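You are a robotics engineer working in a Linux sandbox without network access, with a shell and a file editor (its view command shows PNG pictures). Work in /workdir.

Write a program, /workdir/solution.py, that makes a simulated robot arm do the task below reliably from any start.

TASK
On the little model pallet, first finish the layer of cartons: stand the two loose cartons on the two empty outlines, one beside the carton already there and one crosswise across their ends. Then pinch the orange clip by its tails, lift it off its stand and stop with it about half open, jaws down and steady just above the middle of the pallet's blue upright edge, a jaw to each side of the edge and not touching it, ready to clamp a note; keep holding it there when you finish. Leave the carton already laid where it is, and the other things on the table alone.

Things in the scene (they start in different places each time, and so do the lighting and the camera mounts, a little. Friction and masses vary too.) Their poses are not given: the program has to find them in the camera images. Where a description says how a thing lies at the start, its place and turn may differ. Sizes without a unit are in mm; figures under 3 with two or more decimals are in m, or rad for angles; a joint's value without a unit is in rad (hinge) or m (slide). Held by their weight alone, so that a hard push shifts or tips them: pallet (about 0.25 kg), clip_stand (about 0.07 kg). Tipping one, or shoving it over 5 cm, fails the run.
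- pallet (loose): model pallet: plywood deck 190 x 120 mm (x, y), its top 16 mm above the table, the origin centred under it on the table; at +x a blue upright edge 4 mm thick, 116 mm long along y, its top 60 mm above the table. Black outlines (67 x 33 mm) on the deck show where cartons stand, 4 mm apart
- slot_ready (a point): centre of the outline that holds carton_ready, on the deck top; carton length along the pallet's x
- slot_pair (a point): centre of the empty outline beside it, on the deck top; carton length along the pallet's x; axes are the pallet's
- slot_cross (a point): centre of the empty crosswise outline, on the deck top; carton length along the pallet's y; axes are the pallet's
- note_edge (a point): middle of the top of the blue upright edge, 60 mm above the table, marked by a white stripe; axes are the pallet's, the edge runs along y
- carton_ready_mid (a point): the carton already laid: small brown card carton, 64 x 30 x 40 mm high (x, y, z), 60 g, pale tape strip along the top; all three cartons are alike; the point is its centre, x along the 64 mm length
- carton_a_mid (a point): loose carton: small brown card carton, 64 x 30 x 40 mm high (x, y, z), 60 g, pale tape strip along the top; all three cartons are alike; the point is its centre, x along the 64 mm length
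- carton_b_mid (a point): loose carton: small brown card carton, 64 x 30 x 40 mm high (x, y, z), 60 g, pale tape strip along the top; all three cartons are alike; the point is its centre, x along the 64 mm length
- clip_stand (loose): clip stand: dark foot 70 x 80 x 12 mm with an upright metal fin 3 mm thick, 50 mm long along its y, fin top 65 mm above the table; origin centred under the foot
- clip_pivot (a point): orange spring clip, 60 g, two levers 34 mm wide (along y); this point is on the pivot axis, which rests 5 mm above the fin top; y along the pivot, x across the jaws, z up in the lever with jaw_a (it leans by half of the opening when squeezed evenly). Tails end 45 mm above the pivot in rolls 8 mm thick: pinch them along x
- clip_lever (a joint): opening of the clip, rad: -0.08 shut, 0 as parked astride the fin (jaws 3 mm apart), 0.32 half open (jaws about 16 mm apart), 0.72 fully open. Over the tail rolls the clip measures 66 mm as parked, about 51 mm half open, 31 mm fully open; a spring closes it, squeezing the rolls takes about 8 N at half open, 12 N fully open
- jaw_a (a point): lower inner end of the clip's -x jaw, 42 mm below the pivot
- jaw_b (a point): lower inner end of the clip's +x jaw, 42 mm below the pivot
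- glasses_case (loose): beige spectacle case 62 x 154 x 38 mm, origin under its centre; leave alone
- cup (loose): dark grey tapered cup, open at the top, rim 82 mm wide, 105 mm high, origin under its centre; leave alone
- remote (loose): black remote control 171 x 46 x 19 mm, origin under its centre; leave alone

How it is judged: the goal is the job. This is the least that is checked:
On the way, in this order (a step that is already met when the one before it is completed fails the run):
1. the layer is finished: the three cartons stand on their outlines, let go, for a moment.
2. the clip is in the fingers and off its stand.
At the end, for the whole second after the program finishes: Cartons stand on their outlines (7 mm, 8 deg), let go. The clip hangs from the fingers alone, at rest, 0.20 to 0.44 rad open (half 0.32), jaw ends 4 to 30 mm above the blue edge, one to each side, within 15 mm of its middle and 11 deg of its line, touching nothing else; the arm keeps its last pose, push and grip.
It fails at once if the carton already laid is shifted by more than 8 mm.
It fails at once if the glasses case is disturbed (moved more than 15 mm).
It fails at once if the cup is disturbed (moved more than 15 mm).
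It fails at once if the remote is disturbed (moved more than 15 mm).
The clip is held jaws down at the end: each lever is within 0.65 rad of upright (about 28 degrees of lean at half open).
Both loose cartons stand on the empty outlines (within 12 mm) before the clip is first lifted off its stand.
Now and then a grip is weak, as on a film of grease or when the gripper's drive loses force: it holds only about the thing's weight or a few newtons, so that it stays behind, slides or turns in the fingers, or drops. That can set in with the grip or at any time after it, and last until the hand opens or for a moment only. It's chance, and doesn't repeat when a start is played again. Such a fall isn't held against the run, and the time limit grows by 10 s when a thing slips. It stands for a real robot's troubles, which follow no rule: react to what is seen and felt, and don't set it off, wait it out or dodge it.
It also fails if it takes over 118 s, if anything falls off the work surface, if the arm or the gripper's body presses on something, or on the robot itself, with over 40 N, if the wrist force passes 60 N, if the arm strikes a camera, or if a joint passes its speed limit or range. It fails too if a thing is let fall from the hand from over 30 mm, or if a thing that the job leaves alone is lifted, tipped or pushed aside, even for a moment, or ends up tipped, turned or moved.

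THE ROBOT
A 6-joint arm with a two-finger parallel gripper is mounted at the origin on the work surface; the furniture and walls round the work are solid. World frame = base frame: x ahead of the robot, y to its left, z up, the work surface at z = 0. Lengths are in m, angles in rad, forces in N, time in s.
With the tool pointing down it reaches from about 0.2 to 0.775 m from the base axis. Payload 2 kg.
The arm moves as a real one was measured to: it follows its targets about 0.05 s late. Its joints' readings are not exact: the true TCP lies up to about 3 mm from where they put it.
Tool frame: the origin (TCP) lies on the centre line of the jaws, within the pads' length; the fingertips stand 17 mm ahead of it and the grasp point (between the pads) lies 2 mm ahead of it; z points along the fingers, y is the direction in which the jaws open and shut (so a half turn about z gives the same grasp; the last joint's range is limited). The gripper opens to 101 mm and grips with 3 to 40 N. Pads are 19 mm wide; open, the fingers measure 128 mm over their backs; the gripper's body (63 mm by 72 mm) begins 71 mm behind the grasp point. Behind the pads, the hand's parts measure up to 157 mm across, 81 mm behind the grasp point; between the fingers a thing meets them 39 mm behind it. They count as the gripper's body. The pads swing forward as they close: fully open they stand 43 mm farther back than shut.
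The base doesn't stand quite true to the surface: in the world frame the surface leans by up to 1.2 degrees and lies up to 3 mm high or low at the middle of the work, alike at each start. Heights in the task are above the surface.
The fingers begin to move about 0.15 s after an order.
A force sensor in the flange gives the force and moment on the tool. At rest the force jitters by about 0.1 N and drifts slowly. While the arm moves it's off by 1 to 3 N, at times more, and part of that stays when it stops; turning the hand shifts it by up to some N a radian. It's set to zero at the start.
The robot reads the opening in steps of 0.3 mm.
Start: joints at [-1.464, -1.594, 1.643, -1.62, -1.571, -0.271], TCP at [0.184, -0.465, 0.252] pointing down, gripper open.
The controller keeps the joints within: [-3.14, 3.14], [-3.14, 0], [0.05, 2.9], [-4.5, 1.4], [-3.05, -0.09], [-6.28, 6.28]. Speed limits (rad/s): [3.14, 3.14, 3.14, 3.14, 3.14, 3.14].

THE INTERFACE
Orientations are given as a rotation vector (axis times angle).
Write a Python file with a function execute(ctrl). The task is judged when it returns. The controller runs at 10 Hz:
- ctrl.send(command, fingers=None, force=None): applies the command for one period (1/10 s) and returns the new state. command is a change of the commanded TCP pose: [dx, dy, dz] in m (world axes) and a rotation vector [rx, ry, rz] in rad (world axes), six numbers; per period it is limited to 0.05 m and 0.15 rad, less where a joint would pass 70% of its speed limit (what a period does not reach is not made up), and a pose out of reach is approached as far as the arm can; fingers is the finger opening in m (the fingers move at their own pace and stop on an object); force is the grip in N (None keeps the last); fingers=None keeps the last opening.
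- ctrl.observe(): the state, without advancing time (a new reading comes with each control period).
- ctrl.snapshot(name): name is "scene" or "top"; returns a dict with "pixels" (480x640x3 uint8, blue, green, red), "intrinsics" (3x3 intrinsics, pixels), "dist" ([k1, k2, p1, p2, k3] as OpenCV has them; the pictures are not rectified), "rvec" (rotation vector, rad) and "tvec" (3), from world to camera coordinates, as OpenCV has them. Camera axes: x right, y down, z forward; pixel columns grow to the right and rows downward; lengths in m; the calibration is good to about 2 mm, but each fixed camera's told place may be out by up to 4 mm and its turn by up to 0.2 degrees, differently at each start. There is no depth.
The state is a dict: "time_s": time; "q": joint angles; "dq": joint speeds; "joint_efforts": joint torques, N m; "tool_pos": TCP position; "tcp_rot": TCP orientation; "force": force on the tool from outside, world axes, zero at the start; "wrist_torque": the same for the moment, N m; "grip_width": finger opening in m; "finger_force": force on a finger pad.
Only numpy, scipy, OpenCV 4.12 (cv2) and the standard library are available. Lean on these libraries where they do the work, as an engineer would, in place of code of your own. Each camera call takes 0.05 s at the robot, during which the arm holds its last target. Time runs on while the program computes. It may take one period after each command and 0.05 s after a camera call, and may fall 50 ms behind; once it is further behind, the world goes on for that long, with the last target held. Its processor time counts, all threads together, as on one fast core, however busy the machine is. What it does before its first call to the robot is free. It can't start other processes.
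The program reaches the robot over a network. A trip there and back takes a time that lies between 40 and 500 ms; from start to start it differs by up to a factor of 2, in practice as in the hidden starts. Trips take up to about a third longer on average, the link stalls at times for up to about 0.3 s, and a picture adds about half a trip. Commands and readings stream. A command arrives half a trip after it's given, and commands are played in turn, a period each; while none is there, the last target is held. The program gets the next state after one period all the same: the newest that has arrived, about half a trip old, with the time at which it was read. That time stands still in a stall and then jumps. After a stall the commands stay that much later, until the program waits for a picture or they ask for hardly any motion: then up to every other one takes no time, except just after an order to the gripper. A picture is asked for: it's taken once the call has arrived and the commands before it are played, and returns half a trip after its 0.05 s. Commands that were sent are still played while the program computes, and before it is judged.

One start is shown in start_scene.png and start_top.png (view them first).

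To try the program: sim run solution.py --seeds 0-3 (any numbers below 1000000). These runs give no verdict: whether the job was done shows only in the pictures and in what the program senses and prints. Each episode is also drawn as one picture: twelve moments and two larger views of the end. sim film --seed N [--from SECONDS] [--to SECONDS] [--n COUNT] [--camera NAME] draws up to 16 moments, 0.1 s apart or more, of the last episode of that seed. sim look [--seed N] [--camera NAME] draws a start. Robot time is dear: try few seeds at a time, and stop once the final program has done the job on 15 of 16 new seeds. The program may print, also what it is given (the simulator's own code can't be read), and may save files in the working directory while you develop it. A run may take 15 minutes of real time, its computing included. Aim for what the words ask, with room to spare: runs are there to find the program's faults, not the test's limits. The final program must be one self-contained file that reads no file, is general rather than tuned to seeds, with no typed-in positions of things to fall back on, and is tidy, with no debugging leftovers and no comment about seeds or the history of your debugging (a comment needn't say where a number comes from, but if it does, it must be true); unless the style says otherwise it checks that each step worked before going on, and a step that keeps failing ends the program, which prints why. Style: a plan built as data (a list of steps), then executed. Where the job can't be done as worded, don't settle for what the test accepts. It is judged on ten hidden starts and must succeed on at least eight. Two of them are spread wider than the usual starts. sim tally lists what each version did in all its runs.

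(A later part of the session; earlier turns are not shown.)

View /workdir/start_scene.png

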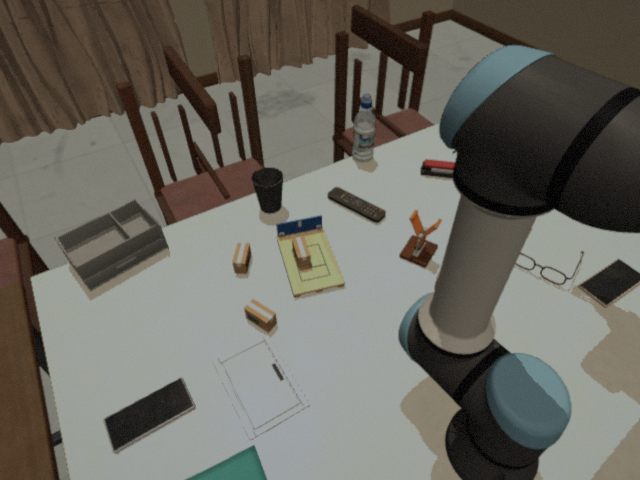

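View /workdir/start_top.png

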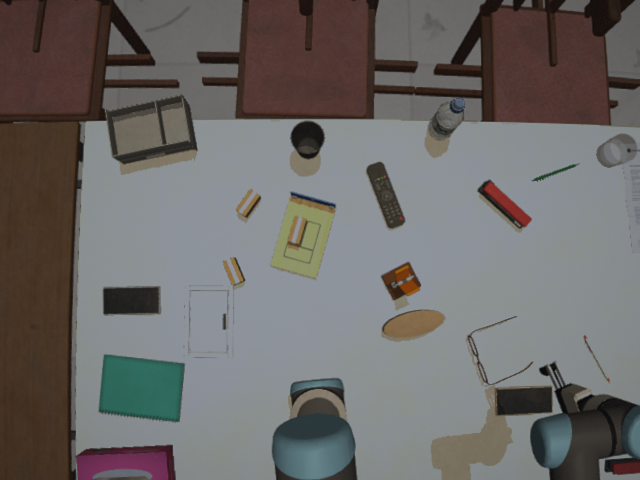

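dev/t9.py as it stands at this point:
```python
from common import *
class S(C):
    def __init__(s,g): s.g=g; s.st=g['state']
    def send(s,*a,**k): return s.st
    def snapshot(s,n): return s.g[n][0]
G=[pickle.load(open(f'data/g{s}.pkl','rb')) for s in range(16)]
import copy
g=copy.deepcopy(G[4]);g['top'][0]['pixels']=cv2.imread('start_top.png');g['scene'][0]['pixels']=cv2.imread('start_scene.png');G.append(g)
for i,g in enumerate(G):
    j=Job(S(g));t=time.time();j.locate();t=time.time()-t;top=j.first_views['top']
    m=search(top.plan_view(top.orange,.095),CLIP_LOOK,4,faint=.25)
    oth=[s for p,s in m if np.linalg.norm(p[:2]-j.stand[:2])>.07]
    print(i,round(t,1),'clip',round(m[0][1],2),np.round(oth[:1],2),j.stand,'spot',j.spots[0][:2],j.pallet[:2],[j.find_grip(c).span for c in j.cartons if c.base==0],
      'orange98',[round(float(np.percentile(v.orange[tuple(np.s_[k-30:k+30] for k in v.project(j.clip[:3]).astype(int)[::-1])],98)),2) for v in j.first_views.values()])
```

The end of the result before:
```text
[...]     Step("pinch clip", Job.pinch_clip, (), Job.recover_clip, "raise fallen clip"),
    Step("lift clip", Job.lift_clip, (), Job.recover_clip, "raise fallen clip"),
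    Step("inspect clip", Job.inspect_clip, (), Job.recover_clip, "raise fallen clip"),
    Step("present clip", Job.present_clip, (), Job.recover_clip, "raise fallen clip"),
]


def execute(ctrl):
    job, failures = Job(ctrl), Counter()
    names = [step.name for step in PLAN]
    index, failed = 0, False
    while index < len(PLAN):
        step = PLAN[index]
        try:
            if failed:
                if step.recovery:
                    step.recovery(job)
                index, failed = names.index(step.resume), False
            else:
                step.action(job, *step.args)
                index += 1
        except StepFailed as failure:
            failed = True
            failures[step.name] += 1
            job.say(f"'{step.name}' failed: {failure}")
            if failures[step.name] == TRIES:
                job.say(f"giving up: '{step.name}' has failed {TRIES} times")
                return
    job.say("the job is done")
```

```bash
cd /workdir && sed -n 340,880p solution.py
```

```bash
cd /workdir && sed -i 's/v.project(j.clip\[:3\])/v.project(np.r_[j.stand[:2],.07])/' dev/t9.py && PYTHONPATH=dev:. python3 dev/t9.py 2>&1 | tail -20
```

```text
        values, mask = cv2.split(cv2.resize(fine, (cells, cells), interpolation=cv2.INTER_AREA))
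        values -= mask * values.sum() / mask.sum()
        templates.append((yaw, values / np.sqrt(np.sum(values ** 2) * mask.sum()), mask / mask.sum()))
    return templates


PALLET_LOOK = make_templates([(0.108, 0.070, 0, 0), (0.095, 0.060, 0, 1), (0.005, 0.058, 0.095, -1)], 2 * np.pi, 48)
CARTON_LOOK = make_templates([(0.032, 0.015, 0, 1), (0.032, TAPE_WIDTH / 2, 0, 0)], np.pi, 18)
CLIP_LOOK = make_templates([(0.042, 0.026, 0, 0.2), (0.033, 0.017, 0, 1), (0.004, 0.017, 0, 0)], np.pi, 18)
TIPPED_CARTON_LOOK = make_templates([(0.040, 0.028, 0, 0), (0.032, 0.020, 0, 1)], np.pi, 18)
FALLEN_CLIP_LOOK = make_templates([(0.056, 0.029, 0, 0), (0.042, 0.017, 0, 1)], np.pi, 18)


def search(plan, templates, count=1, faint=0.05):
    """Best matches in a plan view, as (planar pose, correlation); contrast below `faint` scores low."""
    scores = []
    for _, values, mask in templates:
        mean, square = cv2.split(cv2.filter2D(np.dstack([plan, plan ** 2]), -1, mask))
        scores.append(cv2.filter2D(plan, -1, values) / np.sqrt(np.maximum(square - mean ** 2, 0) + faint ** 2))
    best, turn = np.max(scores, axis=0), np.argmax(scores, axis=0)
    matches = []
    for _ in range(count):
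        _, score, _, (j, i) = cv2.minMaxLoc(best)
        yaw = templates[turn[i, j]][0]
        matches.append((np.array([GRID_X[i], GRID_Y[j], yaw]), score))
        cv2.ellipse(best, ((j, i), (0.048 / CELL, 0.090 / CELL), -yaw / DEG), -1, -1)
    return matches


def shows_tape(view, pose):
    """Whether a pale strip between two brown ones runs along the top of a carton standing at pose."""
    along = np.linspace(-0.025, 0.025, 9)
    strips = apply(flat(pose, CARTON[2]), [[(x, y, 0) for x in along] for y in (0, -0.0105, 0.0105)])
    warmth, light = (np.median(view.sample(channel, strips), axis=1) for channel in (view.warmth, view.light))
    return warmth[1:].min() - warmth[0] > 0.15 and light[0] > 1.08 * light[1:].max()


def find_tipped_carton(top, pallet):
    """Frame of a carton that lies on a long side; its green label is nearer its bottom than its top."""
    green = np.clip(top.image[..., 1] - top.image[..., 2], 0, None) / (top.light + 0.25)
    lying = CARTON[[0, 2, 1]]
    spots = np.stack(np.meshgrid(np.linspace(-0.027, 0.027, 19), np.linspace(-0.016, 0.016, 13), 0), -1)[:, :, 0]
    for pose, score in search(top.plan_view(top.orange + 1.5 * green, lying[2]), TIPPED_CARTON_LOOK, 8):
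        base = DECK[2] * over_deck(pallet, pose)
        label = top.sample(green, apply(flat(pose, base + lying[2]), spots)) > 0.08
        if score > 0.5 and 0.1 < label.mean() < 0.45:
            pose = fit([(top, lambda p: [box(flat(p, base + lying[2] / 2), lying)], ())], pose, PLANAR)
            label = top.sample(green, apply(flat(pose, base + lying[2]), spots)) > 0.08
            if np.sum(spots[..., 1] * label) < 0:
                pose[2] += np.pi
            return flat(pose, base + lying[2] / 2) @ frame(roll=np.pi / 2)
    raise StepFailed("a carton is out of sight, or lies in a way that can't be put right")


def finger_shift(view, hand, width):
    """The camera correction that puts the pads where the arm's joints say they are."""
    pads, hull = pad_models(hand, width, view.eye), hand_hull(hand, width)
    mask, reach = view.silhouette(pads), 9
    x, y, w, h = cv2.boundingRect(mask)
    window = np.s_[y - 3:y + h + 3, x - 3:x + w + 3]
    area = np.log(view.light[y - 3 - reach:y + h + 3 + reach, x - 3 - reach:x + w + 3 + reach] + 0.08)
    scores = cv2.matchTemplate(area, 1 - mask[window].astype(np.float32), cv2.TM_CCOEFF_NORMED,
                               mask=1 - view.silhouette(hull)[window])
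    _, score, _, peak = cv2.minMaxLoc(np.nan_to_num(scores, posinf=0, neginf=0))
    require(score > 0.68, "the fingers are not seen clearly")
    view.shift = view.shift + np.subtract(peak, reach)
    across = view.extrinsics[:2, :3]
    offset = fit([(view, lambda p: [pad + p @ across for pad in pads], hull)], [0, 0], [MM, MM])
    centre = np.mean(pads, axis=(0, 1, 2))
    return view.shift + view.project(centre + offset @ across) - view.project(centre)


class ClipSighting:
    """A picture of the clip; layers(p) gives the parts behind it, its own and those in front of it.

    What looks orange in the backdrop, a view from the same camera without the clip there, is discounted.
    """

    def __init__(self, view, layers, size, hidden=(), backdrop=None):
        self.view, self.layers, self.hidden = view, layers, hidden
        x, y = view.project(np.mean(layers(np.zeros(size))[1], axis=(0, 1, 2))).astype(int)
        require(34 <= y < view.light.shape[0] - 33 and 30 <= x < view.light.shape[1] - 31, "the clip is out of sight")
        rows, cols = np.mgrid[y - 34:y + 33, x - 30:x + 31]
        self.pixels = np.c_[cols.ravel(), rows.ravel(), np.ones(rows.size)].astype(np.float32)
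        self.clear = view.silhouette(hidden)[rows, cols] == 0
        orange = cv2.GaussianBlur(view.orange, (0, 0), 0.5)[rows, cols]
        behind = 0 if backdrop is None else cv2.GaussianBlur(backdrop.orange, (0, 0), 1.0)[rows, cols]
        contrast = np.maximum(max(np.percentile(orange, 98), 0.4) - behind, 0.2)
        self.orange = np.clip(((orange - behind) / contrast - 0.35) / 0.22, 0, 1)

    def model(self, p):
        return sum(self.layers(p), [])

    def draw(self, p):
        """Images of the share of each pixel that is orange, and that is some part behind the clip."""
        behind, clip, front = self.layers(p)
        parts = behind + clip + front
        facing = self.view.facing(parts)
        cover, _ = self.view.coverage(parts, facing, self.pixels)
        part_of_face = np.repeat(np.arange(len(parts)), [f.sum() for f in facing]) - len(behind)
        return [cover[faces].sum(axis=0).reshape(self.orange.shape)
                for faces in (np.isin(part_of_face, ORANGE_PARTS), part_of_face < 0)]

    def orange_error(self, p, blur):
        drawn, behind = self.draw(p)  # the stand's brown foot can pass for orange, so it counts for neither
        return cv2.GaussianBlur((drawn - self.orange * (1 - behind)) * self.clear, (0, 0), blur).ravel()

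    def share_seen(self, p):
        """How much of the drawn clip, thin parts and rims aside, is orange in the picture."""
        core = (self.draw(p)[0] > 0.85) & self.clear
        return np.sum(self.orange[core]) / (core.sum() + 1)


def fit_clip(sightings, units, stiffness):
    """Parameters of the clip, and the least share of it that is then seen in any sighting.

    Its edges are fitted from where it is expected, and from where its blurred orange shape leads;
    the second result is taken only if it is clearly better.
    """
    units, stiffness = np.array(units), np.array(stiffness)
    expected = rough = np.zeros(len(units))
    for blur in (5, 2):
        def residuals(v):
            errors = [s.orange_error(rough + v * units, blur) for s in sightings]
            return np.concatenate(errors + [2 * stiffness * (rough / units + v) / blur])
        rough = rough + minimise(residuals, len(units)) * units

    def refined(start):
        p = fit([(s.view, s.model, s.hidden) for s in sightings], start, units, stiffness, rounds=2)
        return p, min(s.share_seen(p) for s in sightings)
    near, far = refined(expected), refined(rough)
    return far if far[1] > near[1] + 0.03 else near


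def fit_seat(sightings):
    """How a held clip sits in the fingers."""
    p, share = fit_clip(sightings, [MM, MM, DEG, DEG, MM], [0.08, 0.04, 0.02, 0.1, 0.15])
    require(share > 0.5, "the clip is not seen hanging from the fingers")
    return p[:4]


def on_stand(clip, stand):
    return np.linalg.norm(clip[:2, 3] - stand[:2]) < 0.03 and clip[2, 3] > FIN_TOP - 0.005


def fit_free_clip(views, guess, stand):
    """Frame of a clip that is somewhere near the guess, and the share of it that is seen (0 if it can't be so)."""
    def parts(p, view):
        return clip_model(guess @ frame(*p), SHUT / 2, view.eye)

    def sighting(view):
        return ClipSighting(view, lambda p: (behind, parts(p, view), []), 6)
    behind = stand_model(flat(stand)) if np.linalg.norm(guess[:2, 3] - stand[:2]) < 0.1 else []
    turns = [0.3, 2.0, 0.3] if on_stand(guess, stand) else [0.08] * 3  # the fin keeps a clip from leaning
    p, share = fit_clip([sighting(view) for view in views], [MM] * 3 + [DEG] * 3, [0.02] * 3 + turns)
    sunk = np.min(parts(p, views[0]), axis=(0, 1, 2))[2] < -8 * MM
    return guess @ frame(*p), 0.0 if sunk else share


def find_clip(top, scene, expected, stand):
    """Frame and seen share of the clip: near the expected frame, or else fallen on its back anywhere."""
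    found = [fit_free_clip([top, scene], expected, stand)]
    if found[0][1] < 0.8:
        (pose, _), = search(top.plan_view(top.orange, 0.035), FALLEN_CLIP_LOOK, faint=0.25)
        guesses = [flat(pose + (0, 0, turn), 0.022) @ frame(pitch=72 * DEG) for turn in (0, np.pi)]
        found += [fit_free_clip([top, scene], guess, stand) for guess in guesses]
    return max(found, key=lambda candidate: candidate[1])


# ---------------------------------------------------------------- arm

PERIOD = 0.1
TURN_SPEED, WRIST_SPEED = 1.1, 1.3
BUMP_FORCE = 12.0   # at the wrist
TOUCH_FORCE = 0.3   # on a pad
HAND_TO_TOOL = np.array([[0, -1, 0], [-1, 0, 0], [0, 0, -1]], float)


def upright(xy, z, yaw):
    """Pose of the hand with its fingers straight down."""
    return np.array([xy[0], xy[1], z, yaw, 0, 0])


def raised(pose, height):
    return pose + (0, 0, height, 0, 0, 0)


def within_reach(hand):
    """Whether the wrist, 0.33 m behind the TCP, stays well clear of the base and of full stretch."""
    wrist = apply(hand, [0, 0, 0.33])
    return 0.24 < np.hypot(*wrist[:2]) < 0.80


def drawn_back(pose, distance):
    """The pose moved along the fingers, towards the wrist."""
    return np.r_[apply(frame(*pose), [0, 0, distance]), pose[3:]]


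class Arm:
    """Moves the hand, posed as (x, y, z, yaw, pitch, roll) of the TCP; x pinches and z points to the wrist."""

    def __init__(self, ctrl):
        self.ctrl = ctrl
        self.state = ctrl.observe()
        self.target = self.measured(near_yaw=np.pi / 2)
        self.rest_force = self.state["force"]

    @property
    def width(self):
        return self.state["grip_width"]

    @property
    def push(self):
        """Change of the wrist force since the last tare."""
        return self.state["force"] - self.rest_force

    def tare(self):
        self.rest_force = self.state["force"]

    def no_bump(self):
        require(np.linalg.norm(self.push) < BUMP_FORCE, "the hand or its load met something")

    def measured(self, near_yaw):
        turn = SURFACE[:3, :3].T @ Rotation.from_rotvec(self.state["tcp_rot"]).as_matrix() @ HAND_TO_TOOL.T
        yaw, pitch, roll = Rotation.from_matrix(turn).as_euler("ZYX")
        return np.r_[apply(np.linalg.inv(SURFACE), self.state["tool_pos"]), np.unwrap([near_yaw, yaw])[1], pitch, roll]

    def nearest_yaw(self, yaw, period=np.pi):
        """The yaw, give or take periods, that is quickest to reach within the last joint's range."""
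        options = yaw % period + period * np.arange(-2, 3)
        options = options[abs(options - np.pi / 2) < 4.0]
        return options[np.argmin(abs(options - self.target[3]))]

    def pose_for(self, hand, period=np.pi):
        """The nearest pose that puts the hand at a frame, or half a turn from it if the period allows."""
        yaw, pitch, roll = Rotation.from_matrix(hand[:3, :3]).as_euler("ZYX")
        nearest = self.nearest_yaw(yaw, period)
        if np.cos(nearest - yaw) < 0:
            yaw, pitch, roll = Rotation.from_matrix((hand @ frame(yaw=np.pi))[:3, :3]).as_euler("ZYX")
        return np.r_[hand[:3, 3], np.unwrap([nearest, yaw])[1], pitch, roll]

    def at_height(self, z):
        return raised(self.target, z - self.target[2])

    def step(self, pose=None, fingers=None, force=None):
        """One control period, ending at pose."""
        pose = self.target if pose is None else pose
        old, new = SURFACE @ frame(*self.target), SURFACE @ frame(*pose)
        turn = Rotation.from_matrix(new[:3, :3] @ old[:3, :3].T).as_rotvec()
        self.state = self.ctrl.send(np.r_[new[:3, 3] - old[:3, 3], turn], fingers=fingers, force=force)
        self.target = pose

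    def move(self, *legs, fingers=None, watch=lambda: None):
        """Follow (pose, speed) legs with rounded corners; watch is called every period."""
        poses = np.array([self.target] + [pose for pose, _ in legs])
        changes = np.diff(poses, axis=0)
        swings = np.diff(np.arctan2(poses[:, 1], poses[:, 0]))  # about the base; the last joint makes up for them
        durations = np.max([np.linalg.norm(changes[:, :3], axis=1) / [speed for _, speed in legs],
                            np.linalg.norm(changes[:, 3:], axis=1) / TURN_SPEED,
                            (abs(changes[:, 3] - swings) + abs(changes[:, 5])) / WRIST_SPEED], axis=0)
        knots = np.r_[0, np.cumsum(durations + 1e-6)]
        times = np.arange(-PERIOD, knots[-1] + 3 * PERIOD, PERIOD)
        path = np.column_stack([np.interp(times, knots, column) for column in poses.T])
        for _ in range(2):
            path = uniform_filter1d(path, 3, axis=0, mode="nearest")
        for pose in path:
            self.step(pose, fingers)
            fingers = None
            watch()

    def settle(self, watch=lambda: None):
        """Wait until the hand is reported at rest on its target, making up for motion that was cut short."""
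        goal = self.target
        for _ in range(2):
            for _ in range(20):
                self.step()
                watch()
                error = abs(self.measured(goal[3]) - goal)
                give = 0.5 + 0.1 * np.linalg.norm(self.push)  # the arm yields a little to a push
                if np.all(error < give * np.repeat([MM, DEG], 3)) and abs(self.state["dq"]).max() < 0.03:
                    return
            self.target = self.measured(goal[3])
            self.move((goal, 0.05), watch=watch)
        raise StepFailed("the arm does not reach its target")

    def set_fingers(self, width, force=None, within=MM):
        """Order an opening and wait, for a while, until the fingers are at rest near it."""
        self.step(fingers=width, force=force)
        for _ in range(20):
            before = self.state
            self.step()
            still = self.state["time_s"] > before["time_s"] and self.width == before["grip_width"]
            if still and abs(self.width - width) < within:
                return

    def open(self, width):
        self.set_fingers(width)
        require(self.width > width - 2 * MM, "the fingers do not open")

    def grip(self, span, force):
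        """Close only just past the thing's size, so that the fingers can't land on it if it drops."""
        self.set_fingers(span - 1.8 * MM, force, within=4 * MM)

    def holds(self, span):
        return self.width < span + 4 * MM and (self.width > span - MM or self.state["finger_force"] > TOUCH_FORCE)


# ---------------------------------------------------------------- the job

CLEAR_OF_TOP = (0.29, 0.05, 0.19)    # hand places that leave the work in sight of the cameras
CLEAR_OF_SCENE = (0.16, -0.60, 0.26)
IN_SIGHT_Y = -0.08                   # to the right of this the elbow hides the hand from the scene camera
HOVER = 0.13                         # TCP height for travel with an empty hand
CARTON_CARRY = 0.064                 # height of a carried carton's underside
CLIP_CARRY = 0.115                   # height of a carried clip's jaw ends
LANE_X, LANE_MOUTH = -0.070, 0.090   # cartons travel across the pallet's free end
STAND_OFF = 0.012                    # a carton is lowered this far out from its outline
CLIP_REST_X = 0.062                  # bare deck between the cartons and the edge
CLIP_LEAN_X = 0.074                  # where a clip's jaws stand when it leans on the edge
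JAW_GAP = 0.015                      # jaw ends above the edge at the finish
CARTON_FORCE, FIRM_FORCE = 10, 25
SHUT_SPAN, PARKED_SPAN, HALF_SPAN = clip_span(SHUT), clip_span(0), clip_span(HALF_OPEN)
SLOT_ORDER = ["ready", "pair", "cross"]

Carton = namedtuple("Carton", "pose base")
Grip = namedtuple("Grip", "pose span height")  # of the hand; between the pads; TCP above the carton's underside


class Job:
    """What is known of the table, and the steps that change it."""

    def __init__(self, ctrl):
        self.ctrl, self.arm = ctrl, Arm(ctrl)
        self.shifts = {"top": np.zeros(2), "scene": np.zeros(2)}
        self.first_views, self.spots = {}, []
        self.top = None             # the last top view that was measured
        self.surveyed = False       # nothing has been touched since
        self.pallet = self.stand = None
        self.cartons, self.slots = [], {}
        self.grip = None            # of the carton in the hand
        self.released_at = None     # planar pose of the hand when it last laid a carton
        self.clip = None            # frame of the clip while it is not held
        self.tails_span = PARKED_SPAN
        self.pinched_at = None      # hand pose at which the held clip was taken
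        self.sightings = []         # of the held clip, before it is lowered

    def say(self, text):
        print(f"{self.arm.state['time_s']:5.1f} s  {text}")

    def edge(self):
        """Planar pose of the middle of the blue edge."""
        return compose(self.pallet, [EDGE_X, 0, 0])

    def on_pallet(self, x, y, z, yaw):
        """Upright hand pose over a point given in the pallet's axes."""
        return upright(compose(self.pallet, [x, y, 0]), z, yaw)

    # ---- looking

    def look(self, camera):
        self.arm.step()
        view = View(self.ctrl.snapshot(camera), self.shifts[camera])
        self.arm.state = self.ctrl.observe()
        return view

    def locate(self):
        """Find everything, before the arm is over it."""
        self.first_views = {camera: self.look(camera) for camera in self.shifts}
        top = self.first_views["top"]
        (self.pallet, score), = search(top.plan_view(top.warmth, DECK[2]), PALLET_LOOK)
        require(score > 0.68, "the pallet is not found")
        (self.stand, score), = search(top.plan_view(top.orange, 0.095), CLIP_LOOK, faint=0.25)
        require(score > 0.38, "the clip is not found")
        self.clip = flat(self.stand, PARKED_PIVOT)
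        self.measure(top)
        laid = [relative(self.pallet, c.pose) for c in self.cartons if c.base > 0]
        require(len(self.cartons) == 3 and len(laid) == 1, "one laid and two loose cartons are not found")
        y = np.copysign(ROW_PITCH / 2, laid[0][1])
        self.slots = {"ready": (ROW_X, y, 0), "pair": (ROW_X, -y, 0), "cross": (CROSS_X, 0, np.pi / 2)}
        self.spots = self.calibration_spots()

    def measure(self, top):
        """Update the pallet and every upright carton from a clear top view."""
        matches = [pose for pose, score in search(top.plan_view(abs(top.warmth), CARTON[2]), CARTON_LOOK, 7)
                   if score > 0.65 and np.linalg.norm(pose[:2] - self.clip[:2, 3]) > 0.05 and shows_tape(top, pose)]
        on_deck, self.cartons = [], []
        for pose in matches[:3]:
            if over_deck(self.pallet, pose):
                pose[:2] += (top.eye[:2] - pose[:2]) * DECK[2] / top.eye[2]
                on_deck.append(pose)
            else:
                self.cartons.append(Carton(fit([(top, lambda p: carton_model(p, 0), ())], pose, PLANAR), 0.0))
        p = fit([(top, lambda p: pallet_model(p[:3], p[3:].reshape(-1, 3), top.eye), ())],
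                np.concatenate([self.pallet] + on_deck), PLANAR * (1 + len(on_deck)))
        self.pallet = p[:3]
        self.cartons += [Carton(pose, DECK[2]) for pose in p[3:].reshape(-1, 3)]
        self.top, self.surveyed = top, True

    def calibration_spots(self):
        """Tilted hand poses that show the pads to both cameras: near the pallet, against a light backdrop."""
        poses, costs = [], []
        darkness = [(v, cv2.blur((v.light < 0.5).astype(np.float32), (19, 19))) for v in self.first_views.values()]
        for x in np.arange(0.42, 0.59, 0.02):
            for y in max(self.pallet[1] - 0.04, IN_SIGHT_Y + 0.05) + np.arange(0, 0.17, 0.02):
                ray = np.array([x, y]) - self.first_views["scene"].eye[:2]
                poses.append(np.array([x, y, 0.15, np.arctan2(ray[1], ray[0]) + np.pi / 2, 0, 0.75]))
                pads = apply(frame(*poses[-1]), [[(-0.03, 0, 0), (0.03, 0, 0)]])
                costs.append(np.linalg.norm(self.pallet[:2] - (x, y))
                             + sum(view.sample(dark, pads).sum() for view, dark in darkness))
        return [poses[i] for i in np.argsort(costs)[::6]]

    def calibrate(self):
        """Make what the cameras see agree with where the arm goes."""
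        arm = self.arm
        arm.move((self.spots.pop(0), 0.35), fingers=0.05)
        arm.settle()
        shifts = {camera: finger_shift(self.look(camera), frame(*arm.target), arm.width) for camera in self.shifts}
        self.shifts["scene"] = shifts["scene"]
        top = self.first_views["top"]
        self.correct_top(top, np.linalg.solve(top.pixels_per_metre(self.pallet), shifts["top"] - top.shift))

    def correct_top(self, top, error):
        """Take out an (x, y) error of the top camera and measure its picture again."""
        top.shift = self.shifts["top"] = top.shift + top.pixels_per_metre(self.pallet) @ error
        self.pallet, self.stand = self.pallet - (*error, 0), self.stand - (*error, 0)
        self.measure(top)
        self.say(f"top camera corrected by {np.round(error / MM, 1)} mm")

    def survey(self):
        """Take the hand out of the top camera's way and measure the table again."""
        if self.surveyed:
            return
        arm = self.arm
        above = arm.at_height(max(arm.target[2], HOVER))
        arm.move((above, 0.15), (upright(CLEAR_OF_TOP, CLEAR_OF_TOP[2], above[3]), 0.3))
        top = self.look("top")
        self.measure(top)
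        released, self.released_at = self.released_at, None
        if released is None:
            return
        # The pads centre a carton between them, so any offset seen along that axis is the camera's.
        for carton in self.cartons:
            along, across, _ = relative(released, carton.pose)
            if np.hypot(along, across) < 8 * MM:
                self.correct_top(top, 0.8 * along * flat(released)[:2, 0])
                break

    # ---- things that have fallen

    def turn_over(self, thing, hand, span, goal):
        """Grip a thing with the hand at the given frame and set it down, turned, at the goal frame."""
        arm = self.arm
        require(within_reach(hand), "a thing has fallen out of reach")
        grasp = arm.pose_for(hand)
        before, gripped = drawn_back(grasp, 0.05), np.linalg.inv(thing) @ frame(*grasp)

        def held():
            require(arm.holds(span), "it slipped out of the fingers")
            arm.no_bump()
        self.surveyed = False
        arm.tare()
        try:
            arm.move((raised(before, 0.09), 0.3), (before, 0.15), (grasp, 0.07),
                     fingers=span + 0.016, watch=arm.no_bump)
            arm.settle(arm.no_bump)
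            arm.grip(span, FIRM_FORCE)
            arm.move((raised(grasp, 0.13), 0.15), watch=held)
            release = arm.pose_for(goal @ gripped, period=2 * np.pi)
            arm.tare()
            arm.move((raised(release, 0.10), 0.25), watch=held)
            arm.settle(held)
            arm.tare()
            arm.move((raised(release, 0.02), 0.1), (release, 0.03), watch=held)
            arm.settle(held)
        finally:
            arm.open(span + 0.016)
            arm.move((drawn_back(arm.target, 0.06), 0.1))

    # ---- cartons

    def slot_error(self, slot, carton):
        return relative(compose(self.pallet, self.slots[slot]), carton.pose)

    def standing_on(self, slot, strict):
        """The carton that stands on an outline, or None."""
        distance, turn = (4.5 * MM, 4.5 * DEG) if strict else (6.5 * MM, 7 * DEG)
        for carton in self.cartons:
            error = self.slot_error(slot, carton)
            if np.linalg.norm(error[:2]) < distance and abs(error[2]) < turn:
                return carton
        return None

    def find_grip(self, carton):
        """A grip with room for the fingers: by the ends if possible, else by the sides."""
        obstacles = [(c.pose, CARTON) for c in self.cartons if c is not carton]
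        obstacles += [(self.edge(), EDGE), (self.stand, (0.070, 0.080))]
        for turn, span in ((0, CARTON[0]), (np.pi / 2, CARTON[1])):
            hand = compose(carton.pose, [0, 0, turn])
            fingers = [(compose(hand, [side * (span / 2 + 0.012), 0, 0]), (0.024, 0.023)) for side in (-1, 1)]
            if not any(overlap(finger, obstacle) for finger in fingers for obstacle in obstacles):
                beside_deck = carton.base == 0 and any(overlap(finger, (self.pallet, DECK)) for finger in fingers)
                height = (0.020 if beside_deck else 0.014) + tip_reach(span)
                return Grip(upright(hand, carton.base + height, self.arm.nearest_yaw(hand[2])), span, height)
        raise StepFailed("there is no room for the fingers round the carton")

    def carton_held(self):
        require(self.arm.holds(self.grip.span), "the carton slipped out of the fingers")
        self.arm.no_bump()

    def carton_held_firmly(self):
        self.carton_held()
        require(self.arm.state["finger_force"] > CARTON_FORCE / 2, "the grip on the carton is weak")

    def raise_tipped_carton(self):
        """If a carton has fallen on its side, roll it upright and stand it in the lane."""
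        if len(self.cartons) == 3:
            return
        carton = find_tipped_carton(self.top, self.pallet)
        hand = carton @ frame(roll=-45 * DEG) @ frame(z=tip_reach(CARTON[0]) - 2 * MM)
        goal = flat(compose(self.pallet, [LANE_X, 0, np.pi / 2]), DECK[2] + CARTON[2] / 2 + 2 * MM)
        self.turn_over(carton, hand, CARTON[0], goal)
        self.survey()
        require(len(self.cartons) == 3, "the carton did not stay upright")

    def pick_carton(self, slot):
        if self.standing_on(slot, strict=True):
            return
        arm = self.arm
        placed = [self.standing_on(name, strict=False) for name in SLOT_ORDER[:SLOT_ORDER.index(slot)]]
        require(all(placed), "a carton that was laid has left its outline")
        lane = compose(self.pallet, [LANE_X, 0, 0])[:2]
        carton = min((c for c in self.cartons if not any(c is other for other in placed)),
                     key=lambda c: (c.base == 0, np.linalg.norm(c.pose[:2] - lane)))
        grip = self.find_grip(carton)
        require(within_reach(frame(*grip.pose)), "a carton is out of reach")
        self.surveyed = False
        arm.tare()
        arm.move((raised(grip.pose, HOVER - grip.pose[2]), 0.3), (raised(grip.pose, 0.035), 0.15), (grip.pose, 0.07),
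                 fingers=grip.span + 0.016, watch=arm.no_bump)
        arm.settle(arm.no_bump)
        self.grip = grip
```

```text
Traceback (most recent call last):
  File "/workdir/dev/t9.py", line 1, in <module>
    from common import *
  File "/workdir/dev/common.py", line 4, in <module>
    from solution import *
  File "/workdir/solution.py", line 11, in <module>
    import cv2
ModuleNotFoundError: No module named 'cv2'
```

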